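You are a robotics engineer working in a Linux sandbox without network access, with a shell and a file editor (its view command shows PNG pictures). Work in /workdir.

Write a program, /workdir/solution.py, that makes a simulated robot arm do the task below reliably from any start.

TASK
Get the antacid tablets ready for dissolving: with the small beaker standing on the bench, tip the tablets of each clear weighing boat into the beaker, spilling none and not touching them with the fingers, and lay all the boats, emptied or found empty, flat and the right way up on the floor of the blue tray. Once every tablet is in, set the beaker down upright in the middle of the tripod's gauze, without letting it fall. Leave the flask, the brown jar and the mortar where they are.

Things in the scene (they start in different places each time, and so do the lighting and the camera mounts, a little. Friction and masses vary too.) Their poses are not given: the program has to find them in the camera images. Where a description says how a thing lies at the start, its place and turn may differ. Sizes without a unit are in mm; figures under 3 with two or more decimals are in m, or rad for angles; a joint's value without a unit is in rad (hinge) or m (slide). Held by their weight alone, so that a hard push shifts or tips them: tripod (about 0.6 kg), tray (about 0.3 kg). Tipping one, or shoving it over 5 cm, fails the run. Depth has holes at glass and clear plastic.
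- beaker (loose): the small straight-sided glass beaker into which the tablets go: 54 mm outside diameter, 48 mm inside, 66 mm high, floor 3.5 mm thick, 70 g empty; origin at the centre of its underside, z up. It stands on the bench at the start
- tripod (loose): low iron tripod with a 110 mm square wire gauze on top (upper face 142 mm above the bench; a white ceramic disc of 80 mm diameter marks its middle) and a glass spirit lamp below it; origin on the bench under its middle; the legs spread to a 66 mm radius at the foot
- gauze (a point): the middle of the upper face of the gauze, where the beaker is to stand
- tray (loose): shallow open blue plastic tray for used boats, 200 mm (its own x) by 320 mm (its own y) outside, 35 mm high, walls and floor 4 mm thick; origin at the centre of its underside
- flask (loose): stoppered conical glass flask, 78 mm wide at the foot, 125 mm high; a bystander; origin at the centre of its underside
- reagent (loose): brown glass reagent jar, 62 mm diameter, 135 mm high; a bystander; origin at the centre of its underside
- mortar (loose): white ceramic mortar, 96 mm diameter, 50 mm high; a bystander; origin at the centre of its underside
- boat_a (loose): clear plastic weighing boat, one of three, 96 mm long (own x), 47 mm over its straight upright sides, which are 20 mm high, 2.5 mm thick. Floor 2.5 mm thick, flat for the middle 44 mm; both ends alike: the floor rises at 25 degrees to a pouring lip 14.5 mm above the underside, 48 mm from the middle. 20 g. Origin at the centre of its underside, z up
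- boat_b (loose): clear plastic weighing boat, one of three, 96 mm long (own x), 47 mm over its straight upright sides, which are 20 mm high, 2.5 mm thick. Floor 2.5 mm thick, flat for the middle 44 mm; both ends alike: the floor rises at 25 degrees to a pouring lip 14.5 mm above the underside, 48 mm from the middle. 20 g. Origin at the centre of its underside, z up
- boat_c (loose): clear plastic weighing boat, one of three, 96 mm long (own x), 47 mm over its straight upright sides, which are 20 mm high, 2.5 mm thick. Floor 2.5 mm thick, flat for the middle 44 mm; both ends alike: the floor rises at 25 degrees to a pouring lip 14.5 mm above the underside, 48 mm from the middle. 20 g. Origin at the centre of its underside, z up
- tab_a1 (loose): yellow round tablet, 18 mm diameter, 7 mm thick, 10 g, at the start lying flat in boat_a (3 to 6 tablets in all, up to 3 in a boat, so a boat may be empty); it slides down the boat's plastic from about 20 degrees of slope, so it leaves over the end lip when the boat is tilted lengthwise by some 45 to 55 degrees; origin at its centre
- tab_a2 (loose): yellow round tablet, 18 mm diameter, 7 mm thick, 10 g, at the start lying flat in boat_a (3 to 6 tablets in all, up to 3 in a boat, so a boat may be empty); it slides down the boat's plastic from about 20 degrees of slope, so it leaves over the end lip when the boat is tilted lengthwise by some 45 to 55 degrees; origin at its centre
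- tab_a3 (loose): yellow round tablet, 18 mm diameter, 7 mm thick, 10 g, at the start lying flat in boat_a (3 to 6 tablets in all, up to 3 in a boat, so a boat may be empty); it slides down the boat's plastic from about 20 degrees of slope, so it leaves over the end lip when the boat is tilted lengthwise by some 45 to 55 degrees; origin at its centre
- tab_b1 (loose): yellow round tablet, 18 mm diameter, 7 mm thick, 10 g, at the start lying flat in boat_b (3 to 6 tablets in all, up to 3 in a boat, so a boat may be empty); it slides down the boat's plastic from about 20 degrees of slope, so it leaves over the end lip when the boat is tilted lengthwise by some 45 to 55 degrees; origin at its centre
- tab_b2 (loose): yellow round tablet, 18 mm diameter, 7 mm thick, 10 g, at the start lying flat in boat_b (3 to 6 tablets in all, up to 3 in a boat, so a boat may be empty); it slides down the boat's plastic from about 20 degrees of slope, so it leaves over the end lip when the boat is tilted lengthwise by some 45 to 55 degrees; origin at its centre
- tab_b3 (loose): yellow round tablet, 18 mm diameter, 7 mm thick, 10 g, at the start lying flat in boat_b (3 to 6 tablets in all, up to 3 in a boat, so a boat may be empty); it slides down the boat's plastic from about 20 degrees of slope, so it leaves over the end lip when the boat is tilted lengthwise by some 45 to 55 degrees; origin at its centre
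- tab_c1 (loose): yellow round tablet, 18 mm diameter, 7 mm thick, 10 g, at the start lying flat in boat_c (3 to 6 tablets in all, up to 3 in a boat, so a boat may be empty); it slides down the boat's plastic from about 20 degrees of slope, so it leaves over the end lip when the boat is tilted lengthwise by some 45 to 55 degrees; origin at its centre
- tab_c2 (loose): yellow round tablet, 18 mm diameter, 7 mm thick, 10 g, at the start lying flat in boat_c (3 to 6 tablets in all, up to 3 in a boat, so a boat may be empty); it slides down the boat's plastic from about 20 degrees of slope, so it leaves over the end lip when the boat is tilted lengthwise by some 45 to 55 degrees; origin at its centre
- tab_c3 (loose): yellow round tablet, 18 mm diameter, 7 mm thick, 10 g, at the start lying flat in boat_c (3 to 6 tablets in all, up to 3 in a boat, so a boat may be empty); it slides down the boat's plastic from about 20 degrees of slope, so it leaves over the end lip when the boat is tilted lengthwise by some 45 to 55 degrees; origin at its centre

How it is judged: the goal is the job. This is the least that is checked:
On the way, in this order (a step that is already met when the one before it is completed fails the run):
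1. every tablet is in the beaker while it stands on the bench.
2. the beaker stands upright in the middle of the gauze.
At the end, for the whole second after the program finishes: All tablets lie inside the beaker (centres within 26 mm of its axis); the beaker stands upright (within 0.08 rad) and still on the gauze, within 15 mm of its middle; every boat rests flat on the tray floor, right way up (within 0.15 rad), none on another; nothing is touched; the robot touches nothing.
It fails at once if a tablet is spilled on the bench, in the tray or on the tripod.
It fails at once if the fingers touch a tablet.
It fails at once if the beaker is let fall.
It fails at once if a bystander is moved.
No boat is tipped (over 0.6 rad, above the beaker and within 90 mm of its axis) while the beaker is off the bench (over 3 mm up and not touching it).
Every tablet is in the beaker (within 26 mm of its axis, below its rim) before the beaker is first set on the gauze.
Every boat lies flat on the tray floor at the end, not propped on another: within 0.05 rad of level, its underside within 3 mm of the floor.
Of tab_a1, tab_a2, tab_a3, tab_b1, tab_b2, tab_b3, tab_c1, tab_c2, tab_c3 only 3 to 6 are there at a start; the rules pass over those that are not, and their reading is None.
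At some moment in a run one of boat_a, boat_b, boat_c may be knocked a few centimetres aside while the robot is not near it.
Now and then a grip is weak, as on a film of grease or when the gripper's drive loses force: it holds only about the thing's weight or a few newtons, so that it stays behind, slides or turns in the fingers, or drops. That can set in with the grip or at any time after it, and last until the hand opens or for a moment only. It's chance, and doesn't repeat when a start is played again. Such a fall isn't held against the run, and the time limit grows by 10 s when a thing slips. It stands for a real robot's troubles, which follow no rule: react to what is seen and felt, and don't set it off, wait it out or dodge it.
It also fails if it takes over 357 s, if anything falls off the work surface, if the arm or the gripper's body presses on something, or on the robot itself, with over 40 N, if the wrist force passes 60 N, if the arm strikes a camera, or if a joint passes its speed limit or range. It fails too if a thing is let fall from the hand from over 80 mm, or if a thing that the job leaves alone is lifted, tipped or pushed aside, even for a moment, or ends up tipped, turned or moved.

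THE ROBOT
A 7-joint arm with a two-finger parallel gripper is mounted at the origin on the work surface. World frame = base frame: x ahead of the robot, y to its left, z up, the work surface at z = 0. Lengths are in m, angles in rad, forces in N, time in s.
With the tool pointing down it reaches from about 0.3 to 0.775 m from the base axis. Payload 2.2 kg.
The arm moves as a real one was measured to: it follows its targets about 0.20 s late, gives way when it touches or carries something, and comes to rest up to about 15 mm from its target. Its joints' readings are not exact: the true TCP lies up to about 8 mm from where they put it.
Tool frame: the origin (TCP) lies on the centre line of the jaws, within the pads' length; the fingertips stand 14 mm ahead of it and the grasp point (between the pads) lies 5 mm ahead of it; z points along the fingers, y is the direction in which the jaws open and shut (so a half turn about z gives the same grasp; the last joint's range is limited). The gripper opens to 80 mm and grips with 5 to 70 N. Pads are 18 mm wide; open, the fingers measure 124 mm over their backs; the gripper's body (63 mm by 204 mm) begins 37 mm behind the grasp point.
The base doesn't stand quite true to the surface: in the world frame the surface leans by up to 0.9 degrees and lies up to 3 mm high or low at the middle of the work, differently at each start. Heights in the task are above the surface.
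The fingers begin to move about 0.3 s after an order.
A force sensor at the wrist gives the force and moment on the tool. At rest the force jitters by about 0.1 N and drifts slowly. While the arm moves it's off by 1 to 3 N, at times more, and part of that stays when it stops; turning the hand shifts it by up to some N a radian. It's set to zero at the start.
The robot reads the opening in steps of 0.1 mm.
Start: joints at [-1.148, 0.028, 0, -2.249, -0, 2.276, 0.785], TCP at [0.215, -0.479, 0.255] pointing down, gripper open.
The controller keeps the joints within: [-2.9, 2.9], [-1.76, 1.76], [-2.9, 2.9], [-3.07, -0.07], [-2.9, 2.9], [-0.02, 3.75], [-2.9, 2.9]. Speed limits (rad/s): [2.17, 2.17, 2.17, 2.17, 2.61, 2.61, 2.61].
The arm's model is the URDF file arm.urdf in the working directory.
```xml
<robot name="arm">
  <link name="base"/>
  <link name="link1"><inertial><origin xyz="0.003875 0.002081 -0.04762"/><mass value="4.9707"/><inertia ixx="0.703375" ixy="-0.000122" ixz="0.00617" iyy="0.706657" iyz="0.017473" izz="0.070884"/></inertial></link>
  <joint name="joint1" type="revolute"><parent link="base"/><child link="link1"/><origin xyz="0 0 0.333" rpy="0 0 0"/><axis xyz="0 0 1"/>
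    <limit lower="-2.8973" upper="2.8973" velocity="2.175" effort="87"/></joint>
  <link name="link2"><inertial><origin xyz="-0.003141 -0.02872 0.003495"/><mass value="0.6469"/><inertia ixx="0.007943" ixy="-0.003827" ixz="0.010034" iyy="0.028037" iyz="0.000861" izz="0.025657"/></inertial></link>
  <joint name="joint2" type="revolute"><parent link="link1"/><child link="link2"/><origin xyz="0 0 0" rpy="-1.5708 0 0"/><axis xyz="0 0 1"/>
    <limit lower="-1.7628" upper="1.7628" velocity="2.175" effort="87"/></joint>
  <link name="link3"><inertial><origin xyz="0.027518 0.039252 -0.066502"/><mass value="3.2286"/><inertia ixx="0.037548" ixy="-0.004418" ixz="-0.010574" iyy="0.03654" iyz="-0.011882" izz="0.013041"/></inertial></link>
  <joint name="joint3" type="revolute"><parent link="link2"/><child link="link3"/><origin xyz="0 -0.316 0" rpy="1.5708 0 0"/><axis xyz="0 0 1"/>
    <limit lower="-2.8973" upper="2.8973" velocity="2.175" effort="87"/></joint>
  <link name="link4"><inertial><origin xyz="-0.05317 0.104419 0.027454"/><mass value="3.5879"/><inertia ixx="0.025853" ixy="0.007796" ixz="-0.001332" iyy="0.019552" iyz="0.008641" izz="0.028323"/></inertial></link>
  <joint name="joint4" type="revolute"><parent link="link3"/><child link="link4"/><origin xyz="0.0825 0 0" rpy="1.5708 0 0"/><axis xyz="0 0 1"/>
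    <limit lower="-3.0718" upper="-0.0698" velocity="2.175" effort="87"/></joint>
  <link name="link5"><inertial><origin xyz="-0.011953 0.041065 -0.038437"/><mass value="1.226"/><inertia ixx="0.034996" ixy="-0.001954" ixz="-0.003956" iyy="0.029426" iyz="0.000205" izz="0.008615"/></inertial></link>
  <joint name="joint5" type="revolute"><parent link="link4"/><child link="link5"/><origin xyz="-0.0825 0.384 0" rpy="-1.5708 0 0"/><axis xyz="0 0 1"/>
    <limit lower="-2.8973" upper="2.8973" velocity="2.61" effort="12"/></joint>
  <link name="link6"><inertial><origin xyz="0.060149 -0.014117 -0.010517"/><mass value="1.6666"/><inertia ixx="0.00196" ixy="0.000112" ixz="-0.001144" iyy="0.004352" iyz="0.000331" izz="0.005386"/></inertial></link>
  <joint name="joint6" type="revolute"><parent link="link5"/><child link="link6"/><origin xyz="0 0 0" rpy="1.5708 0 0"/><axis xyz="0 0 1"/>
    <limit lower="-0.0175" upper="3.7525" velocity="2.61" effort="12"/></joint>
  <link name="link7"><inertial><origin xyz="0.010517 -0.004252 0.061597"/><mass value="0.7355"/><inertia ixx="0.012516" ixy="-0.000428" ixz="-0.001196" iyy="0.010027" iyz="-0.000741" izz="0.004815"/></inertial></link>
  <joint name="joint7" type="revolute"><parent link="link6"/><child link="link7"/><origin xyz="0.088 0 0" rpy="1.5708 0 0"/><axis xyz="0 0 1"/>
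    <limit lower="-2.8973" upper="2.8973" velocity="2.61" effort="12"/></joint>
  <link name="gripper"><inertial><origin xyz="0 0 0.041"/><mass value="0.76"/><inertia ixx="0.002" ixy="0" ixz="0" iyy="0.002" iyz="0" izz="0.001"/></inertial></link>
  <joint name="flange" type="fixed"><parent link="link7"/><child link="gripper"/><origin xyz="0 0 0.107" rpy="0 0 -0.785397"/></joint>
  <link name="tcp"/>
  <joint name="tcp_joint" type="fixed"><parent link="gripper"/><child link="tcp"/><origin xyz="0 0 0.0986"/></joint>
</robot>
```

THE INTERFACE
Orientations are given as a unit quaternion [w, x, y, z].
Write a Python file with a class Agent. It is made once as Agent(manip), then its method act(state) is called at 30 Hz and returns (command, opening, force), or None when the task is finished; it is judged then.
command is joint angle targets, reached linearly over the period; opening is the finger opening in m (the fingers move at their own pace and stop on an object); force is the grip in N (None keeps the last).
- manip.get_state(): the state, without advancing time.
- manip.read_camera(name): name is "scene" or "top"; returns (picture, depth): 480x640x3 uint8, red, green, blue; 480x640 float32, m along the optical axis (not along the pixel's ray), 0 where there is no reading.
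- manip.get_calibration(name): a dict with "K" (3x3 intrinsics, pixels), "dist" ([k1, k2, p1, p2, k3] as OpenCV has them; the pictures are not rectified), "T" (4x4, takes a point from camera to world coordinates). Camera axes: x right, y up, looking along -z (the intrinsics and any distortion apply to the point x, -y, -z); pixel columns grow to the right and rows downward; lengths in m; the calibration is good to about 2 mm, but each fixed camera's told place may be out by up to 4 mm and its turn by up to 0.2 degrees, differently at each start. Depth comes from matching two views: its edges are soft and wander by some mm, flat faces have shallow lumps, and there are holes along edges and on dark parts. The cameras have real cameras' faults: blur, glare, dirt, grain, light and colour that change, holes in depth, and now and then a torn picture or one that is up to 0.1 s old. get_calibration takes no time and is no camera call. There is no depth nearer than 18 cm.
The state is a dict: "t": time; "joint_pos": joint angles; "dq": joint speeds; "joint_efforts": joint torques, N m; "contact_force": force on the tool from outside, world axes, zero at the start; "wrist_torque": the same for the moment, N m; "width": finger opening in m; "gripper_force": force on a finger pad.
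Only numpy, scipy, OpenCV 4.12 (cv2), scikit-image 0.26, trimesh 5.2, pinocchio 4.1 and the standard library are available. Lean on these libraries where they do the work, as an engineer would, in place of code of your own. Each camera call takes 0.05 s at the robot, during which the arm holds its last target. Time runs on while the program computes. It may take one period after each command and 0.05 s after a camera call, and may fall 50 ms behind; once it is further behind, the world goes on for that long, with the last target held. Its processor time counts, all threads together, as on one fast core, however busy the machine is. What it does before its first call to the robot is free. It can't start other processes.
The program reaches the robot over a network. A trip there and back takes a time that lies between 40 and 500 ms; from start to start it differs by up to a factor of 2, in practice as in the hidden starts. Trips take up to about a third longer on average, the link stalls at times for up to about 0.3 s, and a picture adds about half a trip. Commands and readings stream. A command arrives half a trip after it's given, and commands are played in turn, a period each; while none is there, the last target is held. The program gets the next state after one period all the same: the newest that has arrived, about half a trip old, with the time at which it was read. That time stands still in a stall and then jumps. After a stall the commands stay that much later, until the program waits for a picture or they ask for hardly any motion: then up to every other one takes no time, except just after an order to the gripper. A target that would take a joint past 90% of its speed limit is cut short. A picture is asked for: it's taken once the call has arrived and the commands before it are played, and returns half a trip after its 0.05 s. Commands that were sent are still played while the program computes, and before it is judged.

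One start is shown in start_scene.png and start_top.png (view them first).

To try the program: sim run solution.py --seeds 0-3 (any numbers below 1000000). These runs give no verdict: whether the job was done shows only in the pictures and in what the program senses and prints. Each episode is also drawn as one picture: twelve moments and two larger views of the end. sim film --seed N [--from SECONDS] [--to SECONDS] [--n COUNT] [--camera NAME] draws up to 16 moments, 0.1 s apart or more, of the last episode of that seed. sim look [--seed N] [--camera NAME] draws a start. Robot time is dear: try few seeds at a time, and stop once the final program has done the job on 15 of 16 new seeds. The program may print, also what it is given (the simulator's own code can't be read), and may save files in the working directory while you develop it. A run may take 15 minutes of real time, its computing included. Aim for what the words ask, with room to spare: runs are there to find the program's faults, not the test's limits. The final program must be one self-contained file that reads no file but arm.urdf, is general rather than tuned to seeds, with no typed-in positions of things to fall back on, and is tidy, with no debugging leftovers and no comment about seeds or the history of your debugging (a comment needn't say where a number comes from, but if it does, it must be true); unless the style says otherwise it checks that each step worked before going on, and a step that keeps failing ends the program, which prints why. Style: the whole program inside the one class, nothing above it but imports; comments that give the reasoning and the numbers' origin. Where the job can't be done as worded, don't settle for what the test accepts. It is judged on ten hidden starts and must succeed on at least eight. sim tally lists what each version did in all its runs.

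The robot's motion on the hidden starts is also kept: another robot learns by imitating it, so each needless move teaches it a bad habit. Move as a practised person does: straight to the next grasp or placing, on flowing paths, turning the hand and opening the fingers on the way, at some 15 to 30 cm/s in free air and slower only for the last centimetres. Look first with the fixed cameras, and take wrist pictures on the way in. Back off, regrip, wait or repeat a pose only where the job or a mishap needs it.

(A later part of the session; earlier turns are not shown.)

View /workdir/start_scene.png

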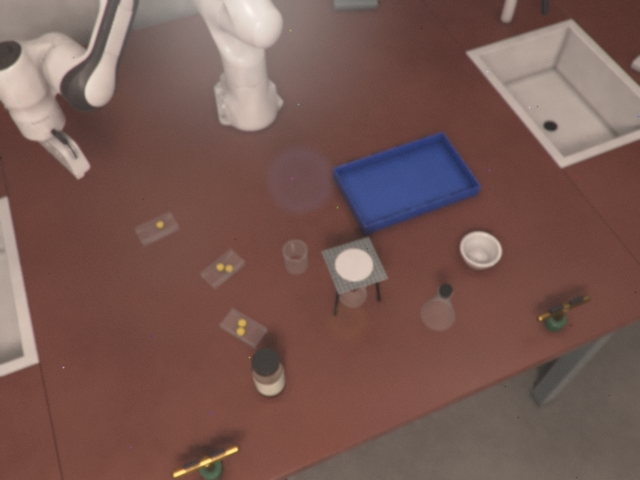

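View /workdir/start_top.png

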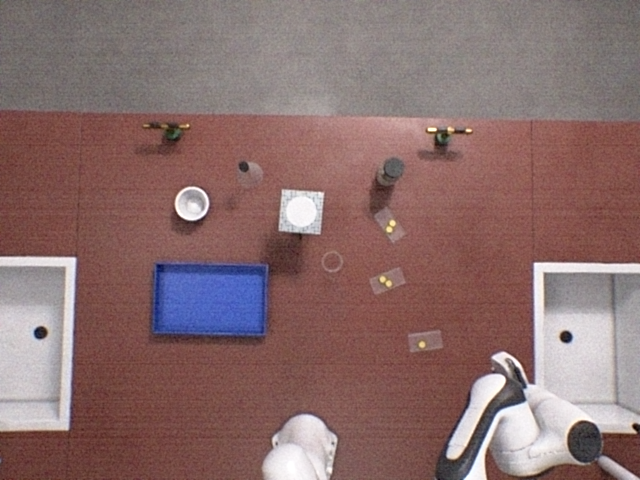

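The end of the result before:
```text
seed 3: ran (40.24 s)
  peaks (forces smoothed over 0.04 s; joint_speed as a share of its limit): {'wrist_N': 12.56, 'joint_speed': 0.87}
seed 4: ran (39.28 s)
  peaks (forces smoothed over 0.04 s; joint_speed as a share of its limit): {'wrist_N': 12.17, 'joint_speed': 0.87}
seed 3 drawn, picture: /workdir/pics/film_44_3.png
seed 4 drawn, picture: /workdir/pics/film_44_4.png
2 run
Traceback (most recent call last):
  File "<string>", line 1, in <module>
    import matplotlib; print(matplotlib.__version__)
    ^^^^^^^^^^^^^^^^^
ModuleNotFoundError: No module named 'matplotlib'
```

```bash
cd /workdir; cat > dev/plot.py <<'E'
import numpy as np,cv2
COL=[(0,0,220),(0,150,0),(220,0,0),(0,150,220),(200,0,200),(150,150,0),(0,0,0)]
def plot(panels,fn,W=1800,H=200):
    ims=[]
    for name,t,Y in panels:
        Y=np.array(Y,float).reshape(len(t),-1);t=np.array(t);im=np.full((H,W,3),255,np.uint8);lo,hi=np.nanmin(Y),np.nanmax(Y)+1e-9
        X=60+(t-t[0])/(t[-1]-t[0])*(W-70);f=lambda y:H-12-(y-lo)/(hi-lo)*(H-24)
        st=max(1,int((t[-1]-t[0])/40))
        for s in range(int(t[0])+1,int(t[-1])+1,st):
            x=int(np.interp(s,t,X));cv2.line(im,(x,0),(x,H),(230,)*3);cv2.putText(im,str(s),(x,H-2),0,.35,(0,0,0))
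        for y in list(np.linspace(lo,hi,5))+([0] if lo<0<hi else []):
            cv2.line(im,(60,int(f(y))),(W,int(f(y))),(150,)*3 if y==0 else (230,)*3);cv2.putText(im,'%.3g'%y,(0,int(f(y))+4),0,.4,(0,0,0))
        for k in range(Y.shape[1]): cv2.polylines(im,[np.c_[X,f(np.nan_to_num(Y[:,k]))].astype(np.int32)],False,COL[k%7],1,cv2.LINE_AA)
        cv2.putText(im,name,(70,14),0,.5,(0,0,0));ims.append(im)
    cv2.imwrite(fn,np.vstack(ims))
E
cat > dev/d1.py <<'E'
import sys,glob,pickle,numpy as np,pinocchio as pin
sys.path.insert(0,'dev');from plot import plot
m=pin.buildModelFromUrdf('arm.urdf');d=m.createData();f=m.getFrameId('tcp')
def fk(q): pin.framesForwardKinematics(m,d,q);return d.oMf[f].translation.copy()
for k,fn in enumerate(sorted(glob.glob('data/dyn_*'))[:2]):
    L,_=pickle.load(open(fn,'rb'));g=lambda n:np.array([l[n] for l in L]);t=np.arange(len(L))/30;q=g('joint_pos');c=g('cmd')
    P=np.array([fk(x) for x in q]);C=np.array([fk(x) for x in c])
    sh=min(range(25),key=lambda s:np.abs(q[s:]-c[:len(c)-s]).mean());print(sh);cs=np.r_[c[:1].repeat(sh,0),c[:-sh]];Cs=np.r_[C[:1].repeat(sh,0),C[:-sh]]
    plot([('cmd xyz',t,C),('err xyz mm',t,np.clip((P-Cs)*1e3,-25,25)),('qerr 1-4 mrad',t,np.clip((q-cs)[:,:4]*1e3,-40,40)),('qerr 5-7',t,np.clip((q-cs)[:,4:]*1e3,-80,80)),('dq',t,np.clip(g('dq'),-.5,.5)),('force',t,g('contact_force')),('torque',t,g('wrist_torque')),('width',t,np.c_[g('w'),g('width'),g('gripper_force')/500]),('t-n',t,g('t')-t)],f'pics/{"ab"[k]}.png')
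E
python3 dev/d1.py
```

View /workdir/pics/a.png

View /workdir/pics/b.png

View /workdir/pics/film_44_3.png

```text
17
17
```

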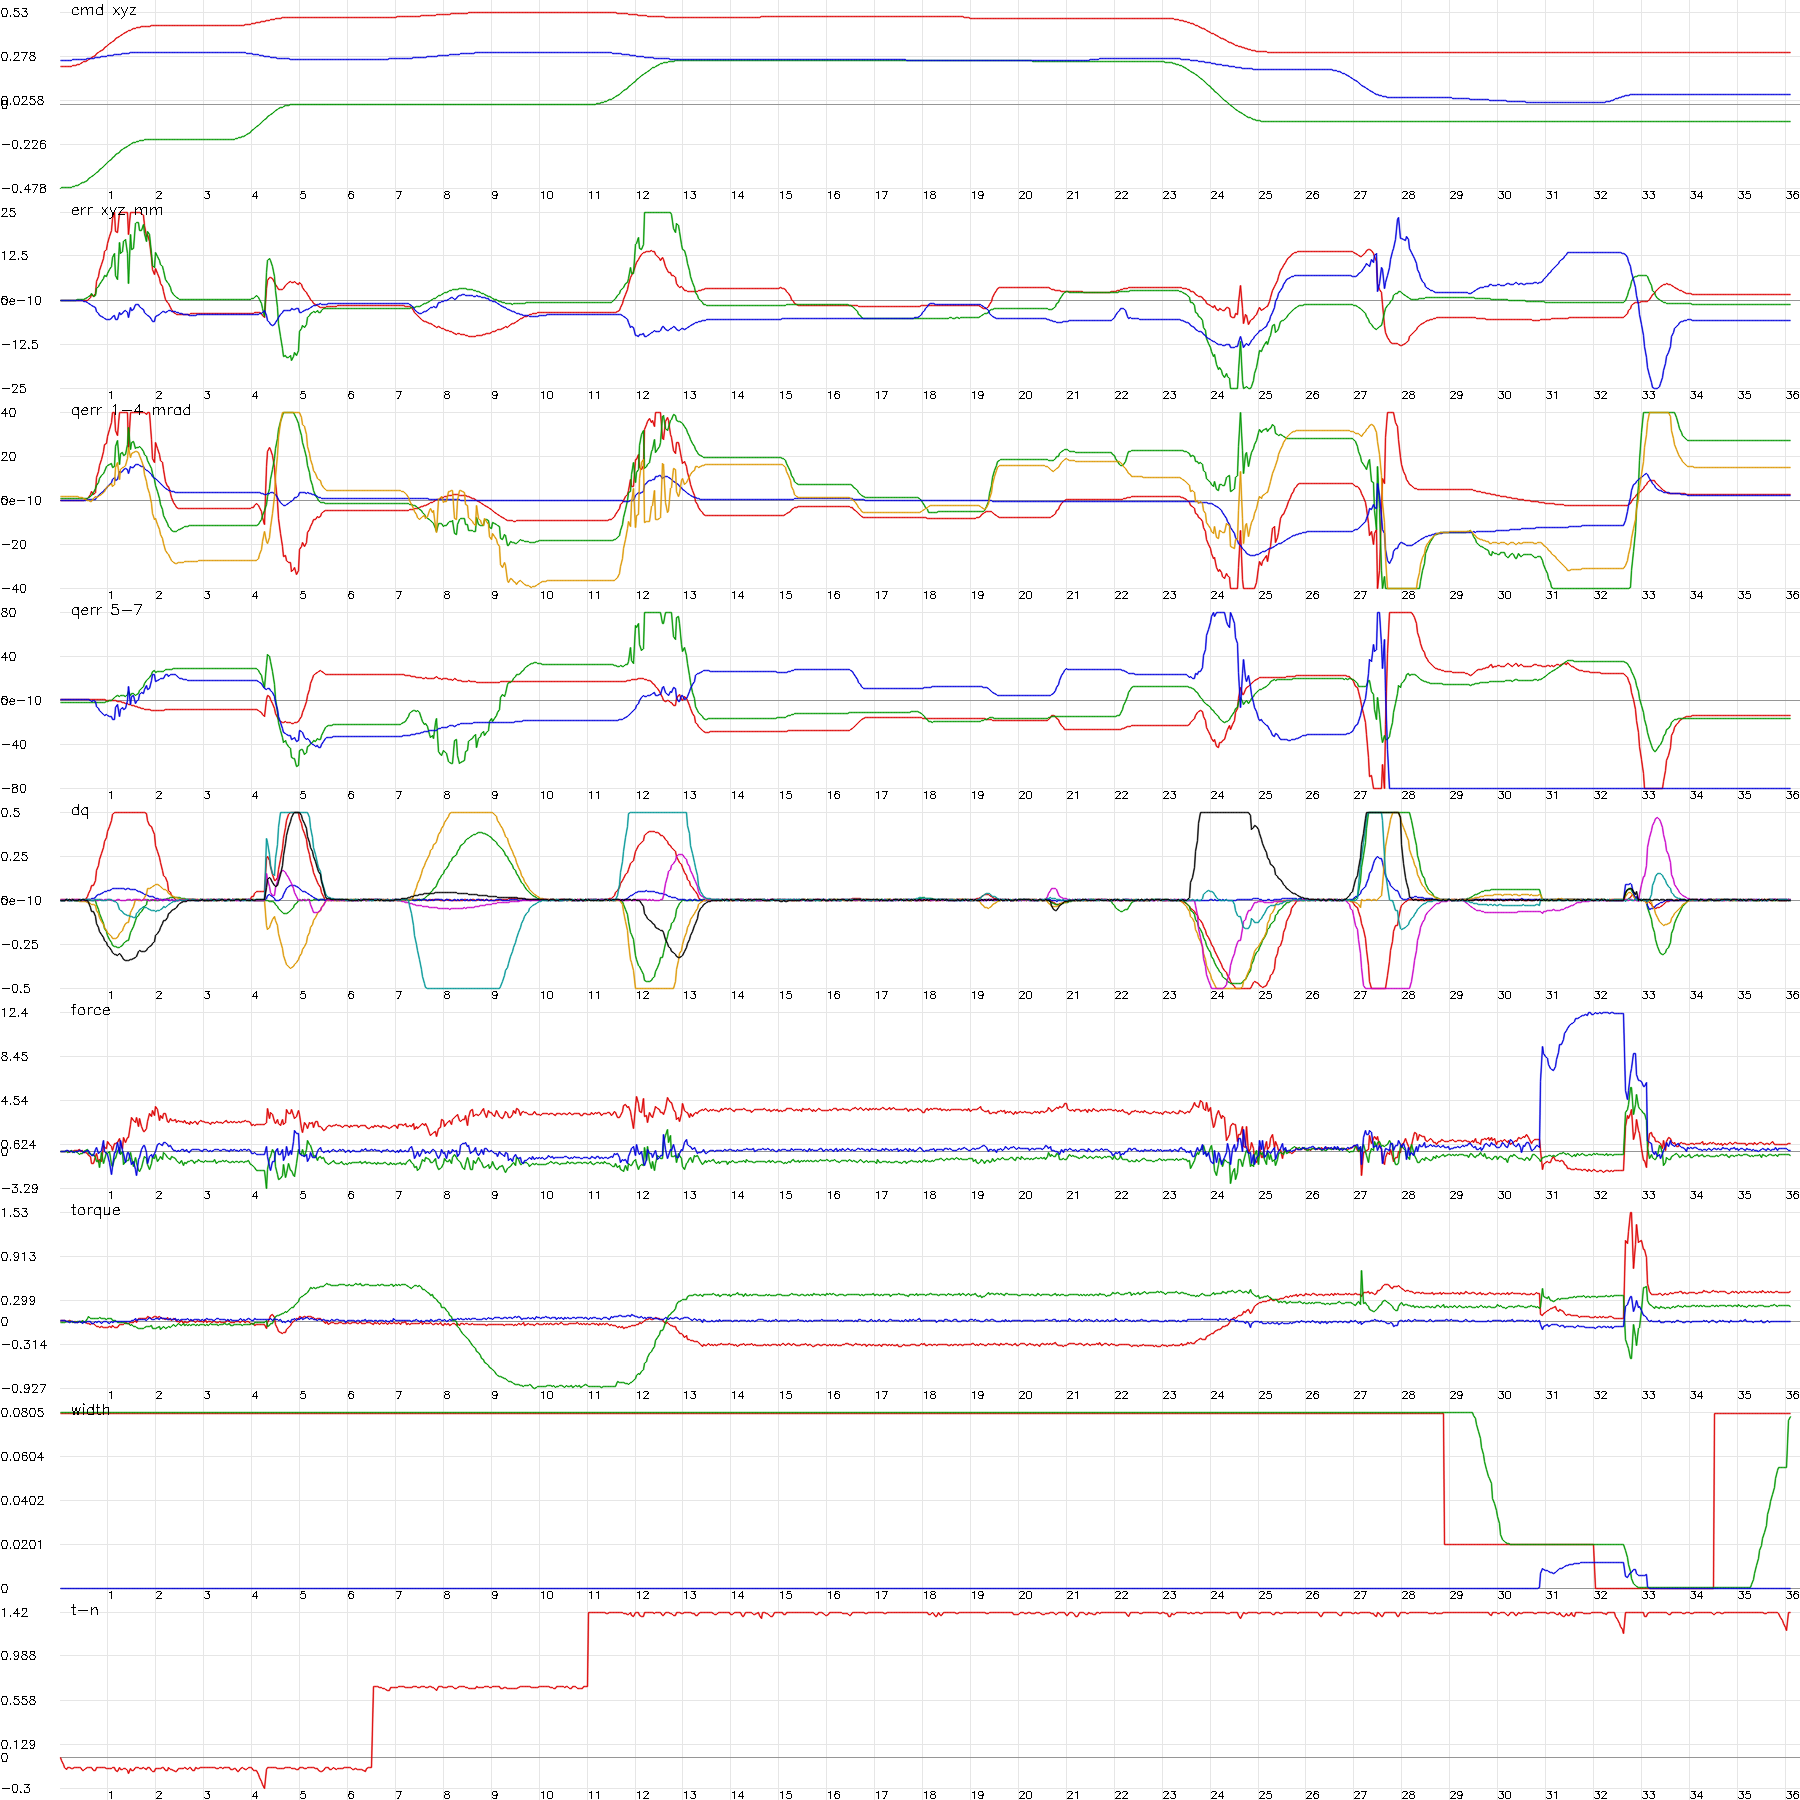

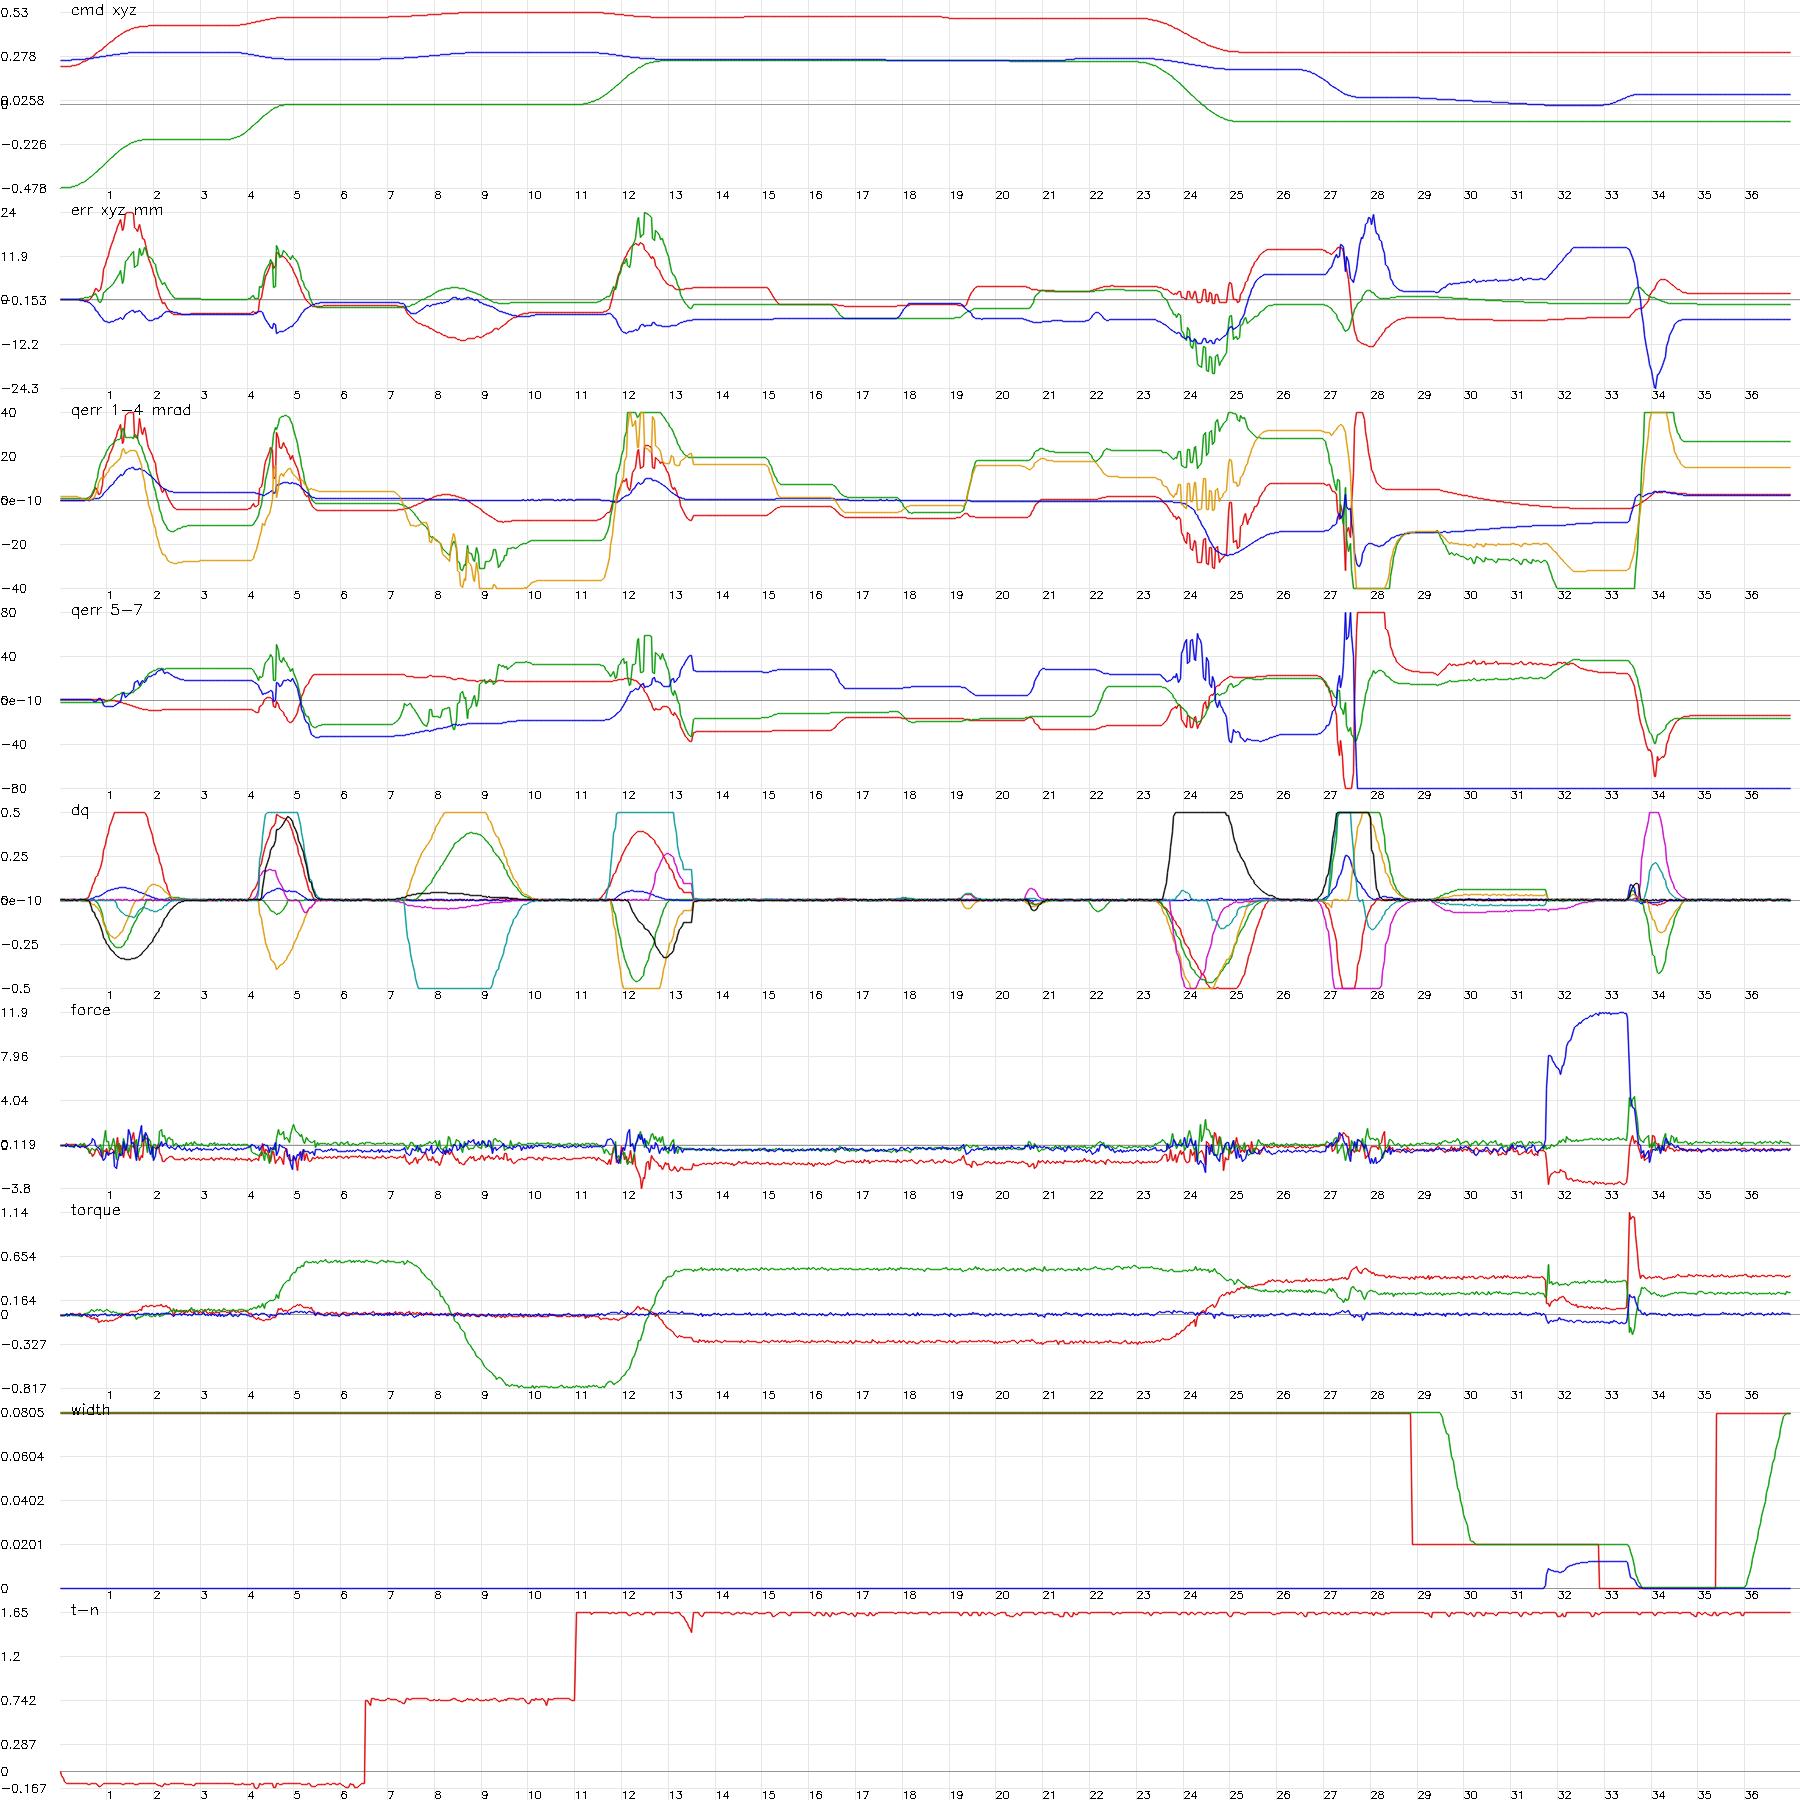

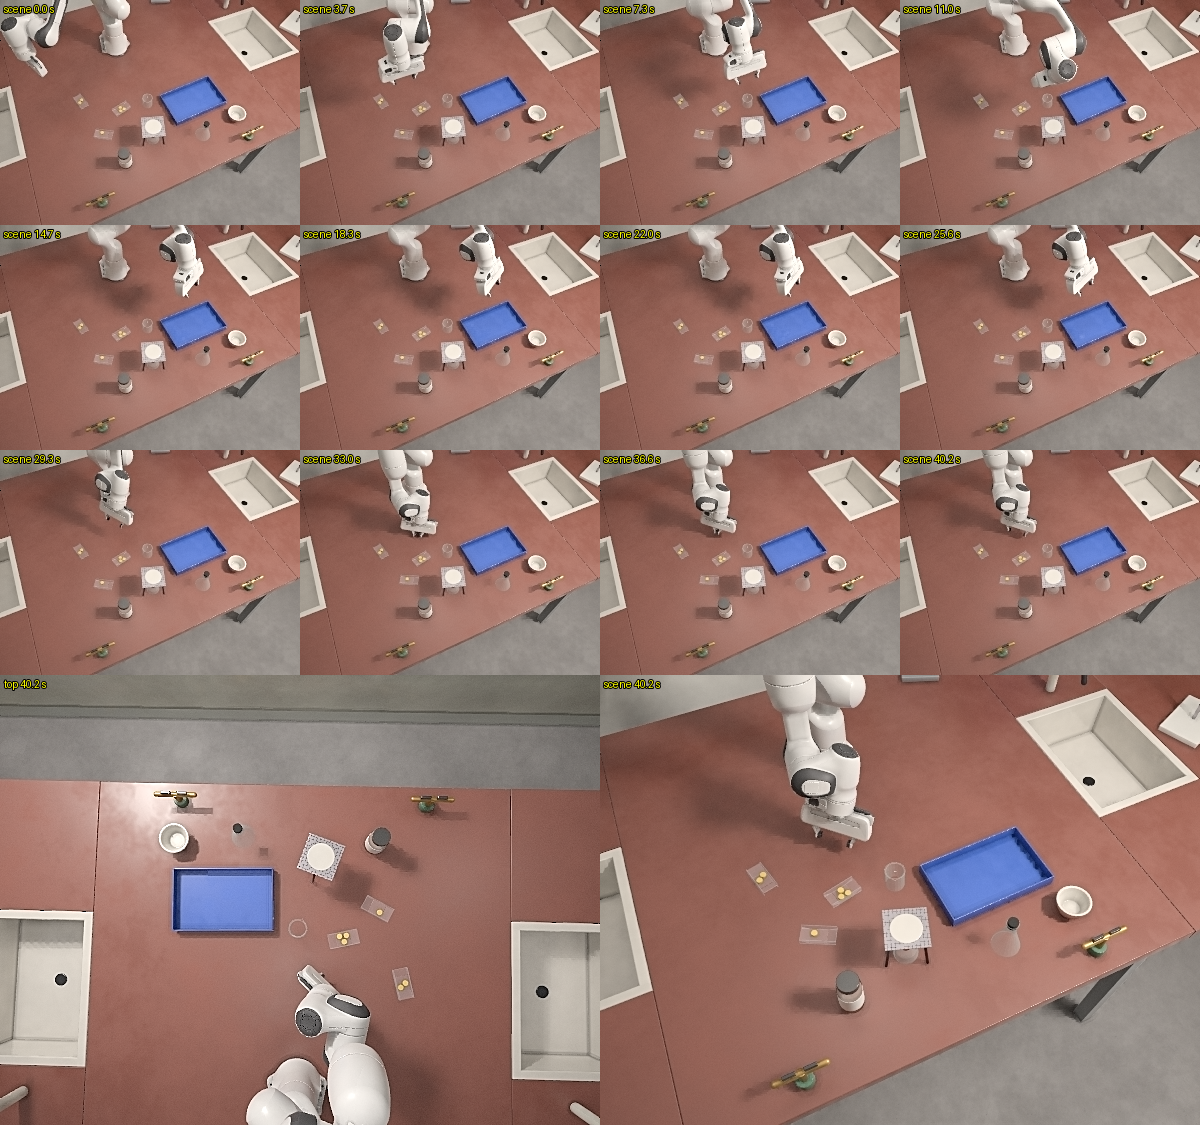

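```bash
cd /workdir; cat > dev/d2.py <<'E'
import sys,glob,pickle,numpy as np,pinocchio as pin
sys.path.insert(0,'dev');from plot import plot
np.set_printoptions(precision=3,suppress=True,linewidth=200)
m=pin.buildModelFromUrdf('arm.urdf');d=m.createData();f=m.getFrameId('tcp')
for k,fn in enumerate(sorted(glob.glob('data/dyn_*'))[:2]):
    L,_=pickle.load(open(fn,'rb'));g=lambda n:np.array([l[n] for l in L]);t=np.arange(len(L))/30;q=g('joint_pos');c=g('cmd');dq=g('dq')
    G=np.array([pin.computeGeneralizedGravity(m,d,x).copy() for x in q]);tau=g('joint_efforts')-G
    for s in (3.3,6.3,10.9,14.4,15.8,17.2,18.6,20,21.4,22.8,26.3,28.9,36):
        i=int(s*30);J=pin.computeFrameJacobian(m,d,q[i],f,pin.LOCAL_WORLD_ALIGNED)
        K=J.T@np.diag([750,750,750,15,15,15])@J+np.diag([40,30,50,25,35,25,10])
        if k==0: print(s,q[i],(c[i]-q[i])*1e3,tau[i-5:i].mean(0),K@(c[i]-q[i]))
    if k==1: plot([('tau%d, dq'%j,t,np.c_[np.clip(tau[:,j],-3,3),np.clip(dq[:,j]*20,-2,2)]) for j in range(7)],'pics/a.png')
E
python3 dev/d2.py
```

View /workdir/pics/a.png

```text
3.3 [-0.481 -0.138  0.061 -2.332  0.     2.207  0.378] [  4.016  11.585  -3.431  27.666   8.794 -28.821 -17.55 ] [ 0.632  0.088  0.287  1.772  0.296 -0.629 -0.415] [ 0.879 -1.093  0.505  2.925  0.409 -0.06  -0.371]
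6.3 [-0.1   -0.164  0.102 -2.608  0.069  2.827  0.719] [  4.836   1.376  -0.73   -4.257 -23.395  22.043  33.135] [ 0.616  0.042  0.374  0.217 -0.824  0.712  0.398] [ 0.888 -0.593  0.626  0.946 -0.777  1.075  0.44 ]
10.9 [-0.096  0.345  0.102 -1.662 -0.009  1.419  0.79 ] [  9.163  18.196   0.088  36.465 -16.646 -31.844  18.465] [ 1.121  0.25   0.649  1.635 -0.734 -0.768  0.401] [ 0.707 -1.008  0.262  2.576 -0.753 -0.543  0.379]
14.4 [ 0.321  0.02   0.14  -2.4    0.129  2.793  0.54 ] [  7.175 -19.102  -0.16  -16.223  28.815  16.45  -25.581] [ 0.78  -1.546  0.489  0.243  0.922  0.718 -0.395] [ 1.629 -2.989  1.345  1.155  0.945  0.995 -0.348]
15.8 [ 0.321  0.02   0.14  -2.4    0.129  2.794  0.539] [  3.088  -7.111  -0.527  -1.077  27.425  11.933 -27.591] [ 0.165 -1.111  0.002  1.106  0.908  0.706 -0.386] [ 0.506 -2.794  0.365  2.712  0.931  1.4   -0.348]
17.2 [ 0.323  0.02   0.14  -2.4    0.129  2.795  0.539] [  7.83   -1.256   0.014   5.831  16.125  11.014 -10.294] [ 0.995 -0.906  0.668  1.508  0.497  0.708 -0.184] [ 2.008 -2.659  1.708  3.459  0.526  1.541 -0.145]
18.6 [ 0.323  0.023  0.14  -2.4    0.129  2.799  0.539] [  8.311   5.442   0.067   2.532  17.107  19.665 -11.842] [ 1.052  0.104  0.7    0.689  0.526  0.679 -0.223] [ 2.076 -0.77   1.757  1.825  0.556  1.219 -0.165]
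20 [ 0.332  0.023  0.14  -2.412  0.129  2.809  0.539] [  7.952 -18.203   0.805 -15.541  18.791  16.729  -4.086] [ 0.89  -1.46   0.641  0.255  0.65   0.723 -0.023] [ 1.911 -2.886  1.648  1.174  0.706  0.998  0.026]
21.4 [ 0.326  0.014  0.139 -2.423  0.145  2.811  0.527] [ -0.057 -21.693   0.645 -17.533  26.854  14.645 -27.98 ] [-0.286 -1.711 -0.219  0.215  0.914  0.704 -0.394] [-0.28  -3.224 -0.24   1.076  0.916  1.018 -0.347]
22.8 [ 0.326 -0.005  0.139 -2.424  0.145  2.811  0.527] [ -1.508 -22.561   0.526 -10.303  23.355 -12.212 -23.626] [-0.323 -1.53  -0.247  0.213  0.82  -0.219 -0.332] [-0.324 -2.76  -0.239  0.487  0.821 -0.122 -0.272]
26.3 [-0.404 -0.572  0.144 -3.066 -0.245  2.735  1.716] [ -7.714 -28.119  14.382 -31.58  -21.956 -19.099  31.21 ] [-0.37  -1.117  0.794  0.192 -0.777 -0.446  0.416] [-1.185  2.361  0.448 -7.856 -0.794 -3.398  0.398]
28.9 [-0.757  0.216  0.263 -2.772 -2.01   2.926  2.867] [ -4.57   16.861  15.047  15.641 -28.944 -15.505 441.952] [ 0.085  0.342  1.029  1.153 -0.806 -0.518  0.25 ] [-5.84  -0.457 -4.343  3.441  5.044 -0.68  10.519]
36 [-0.767  0.169  0.277 -2.788 -1.922  2.934  2.882] [ -2.285 -26.999  -1.894 -14.939  14.042  16.519 290.433] [-0.378 -1.132 -0.285 -0.218  0.962  0.674  0.569] [-4.313 -1.987 -3.929  0.459  4.967  0.823  7.512]
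```

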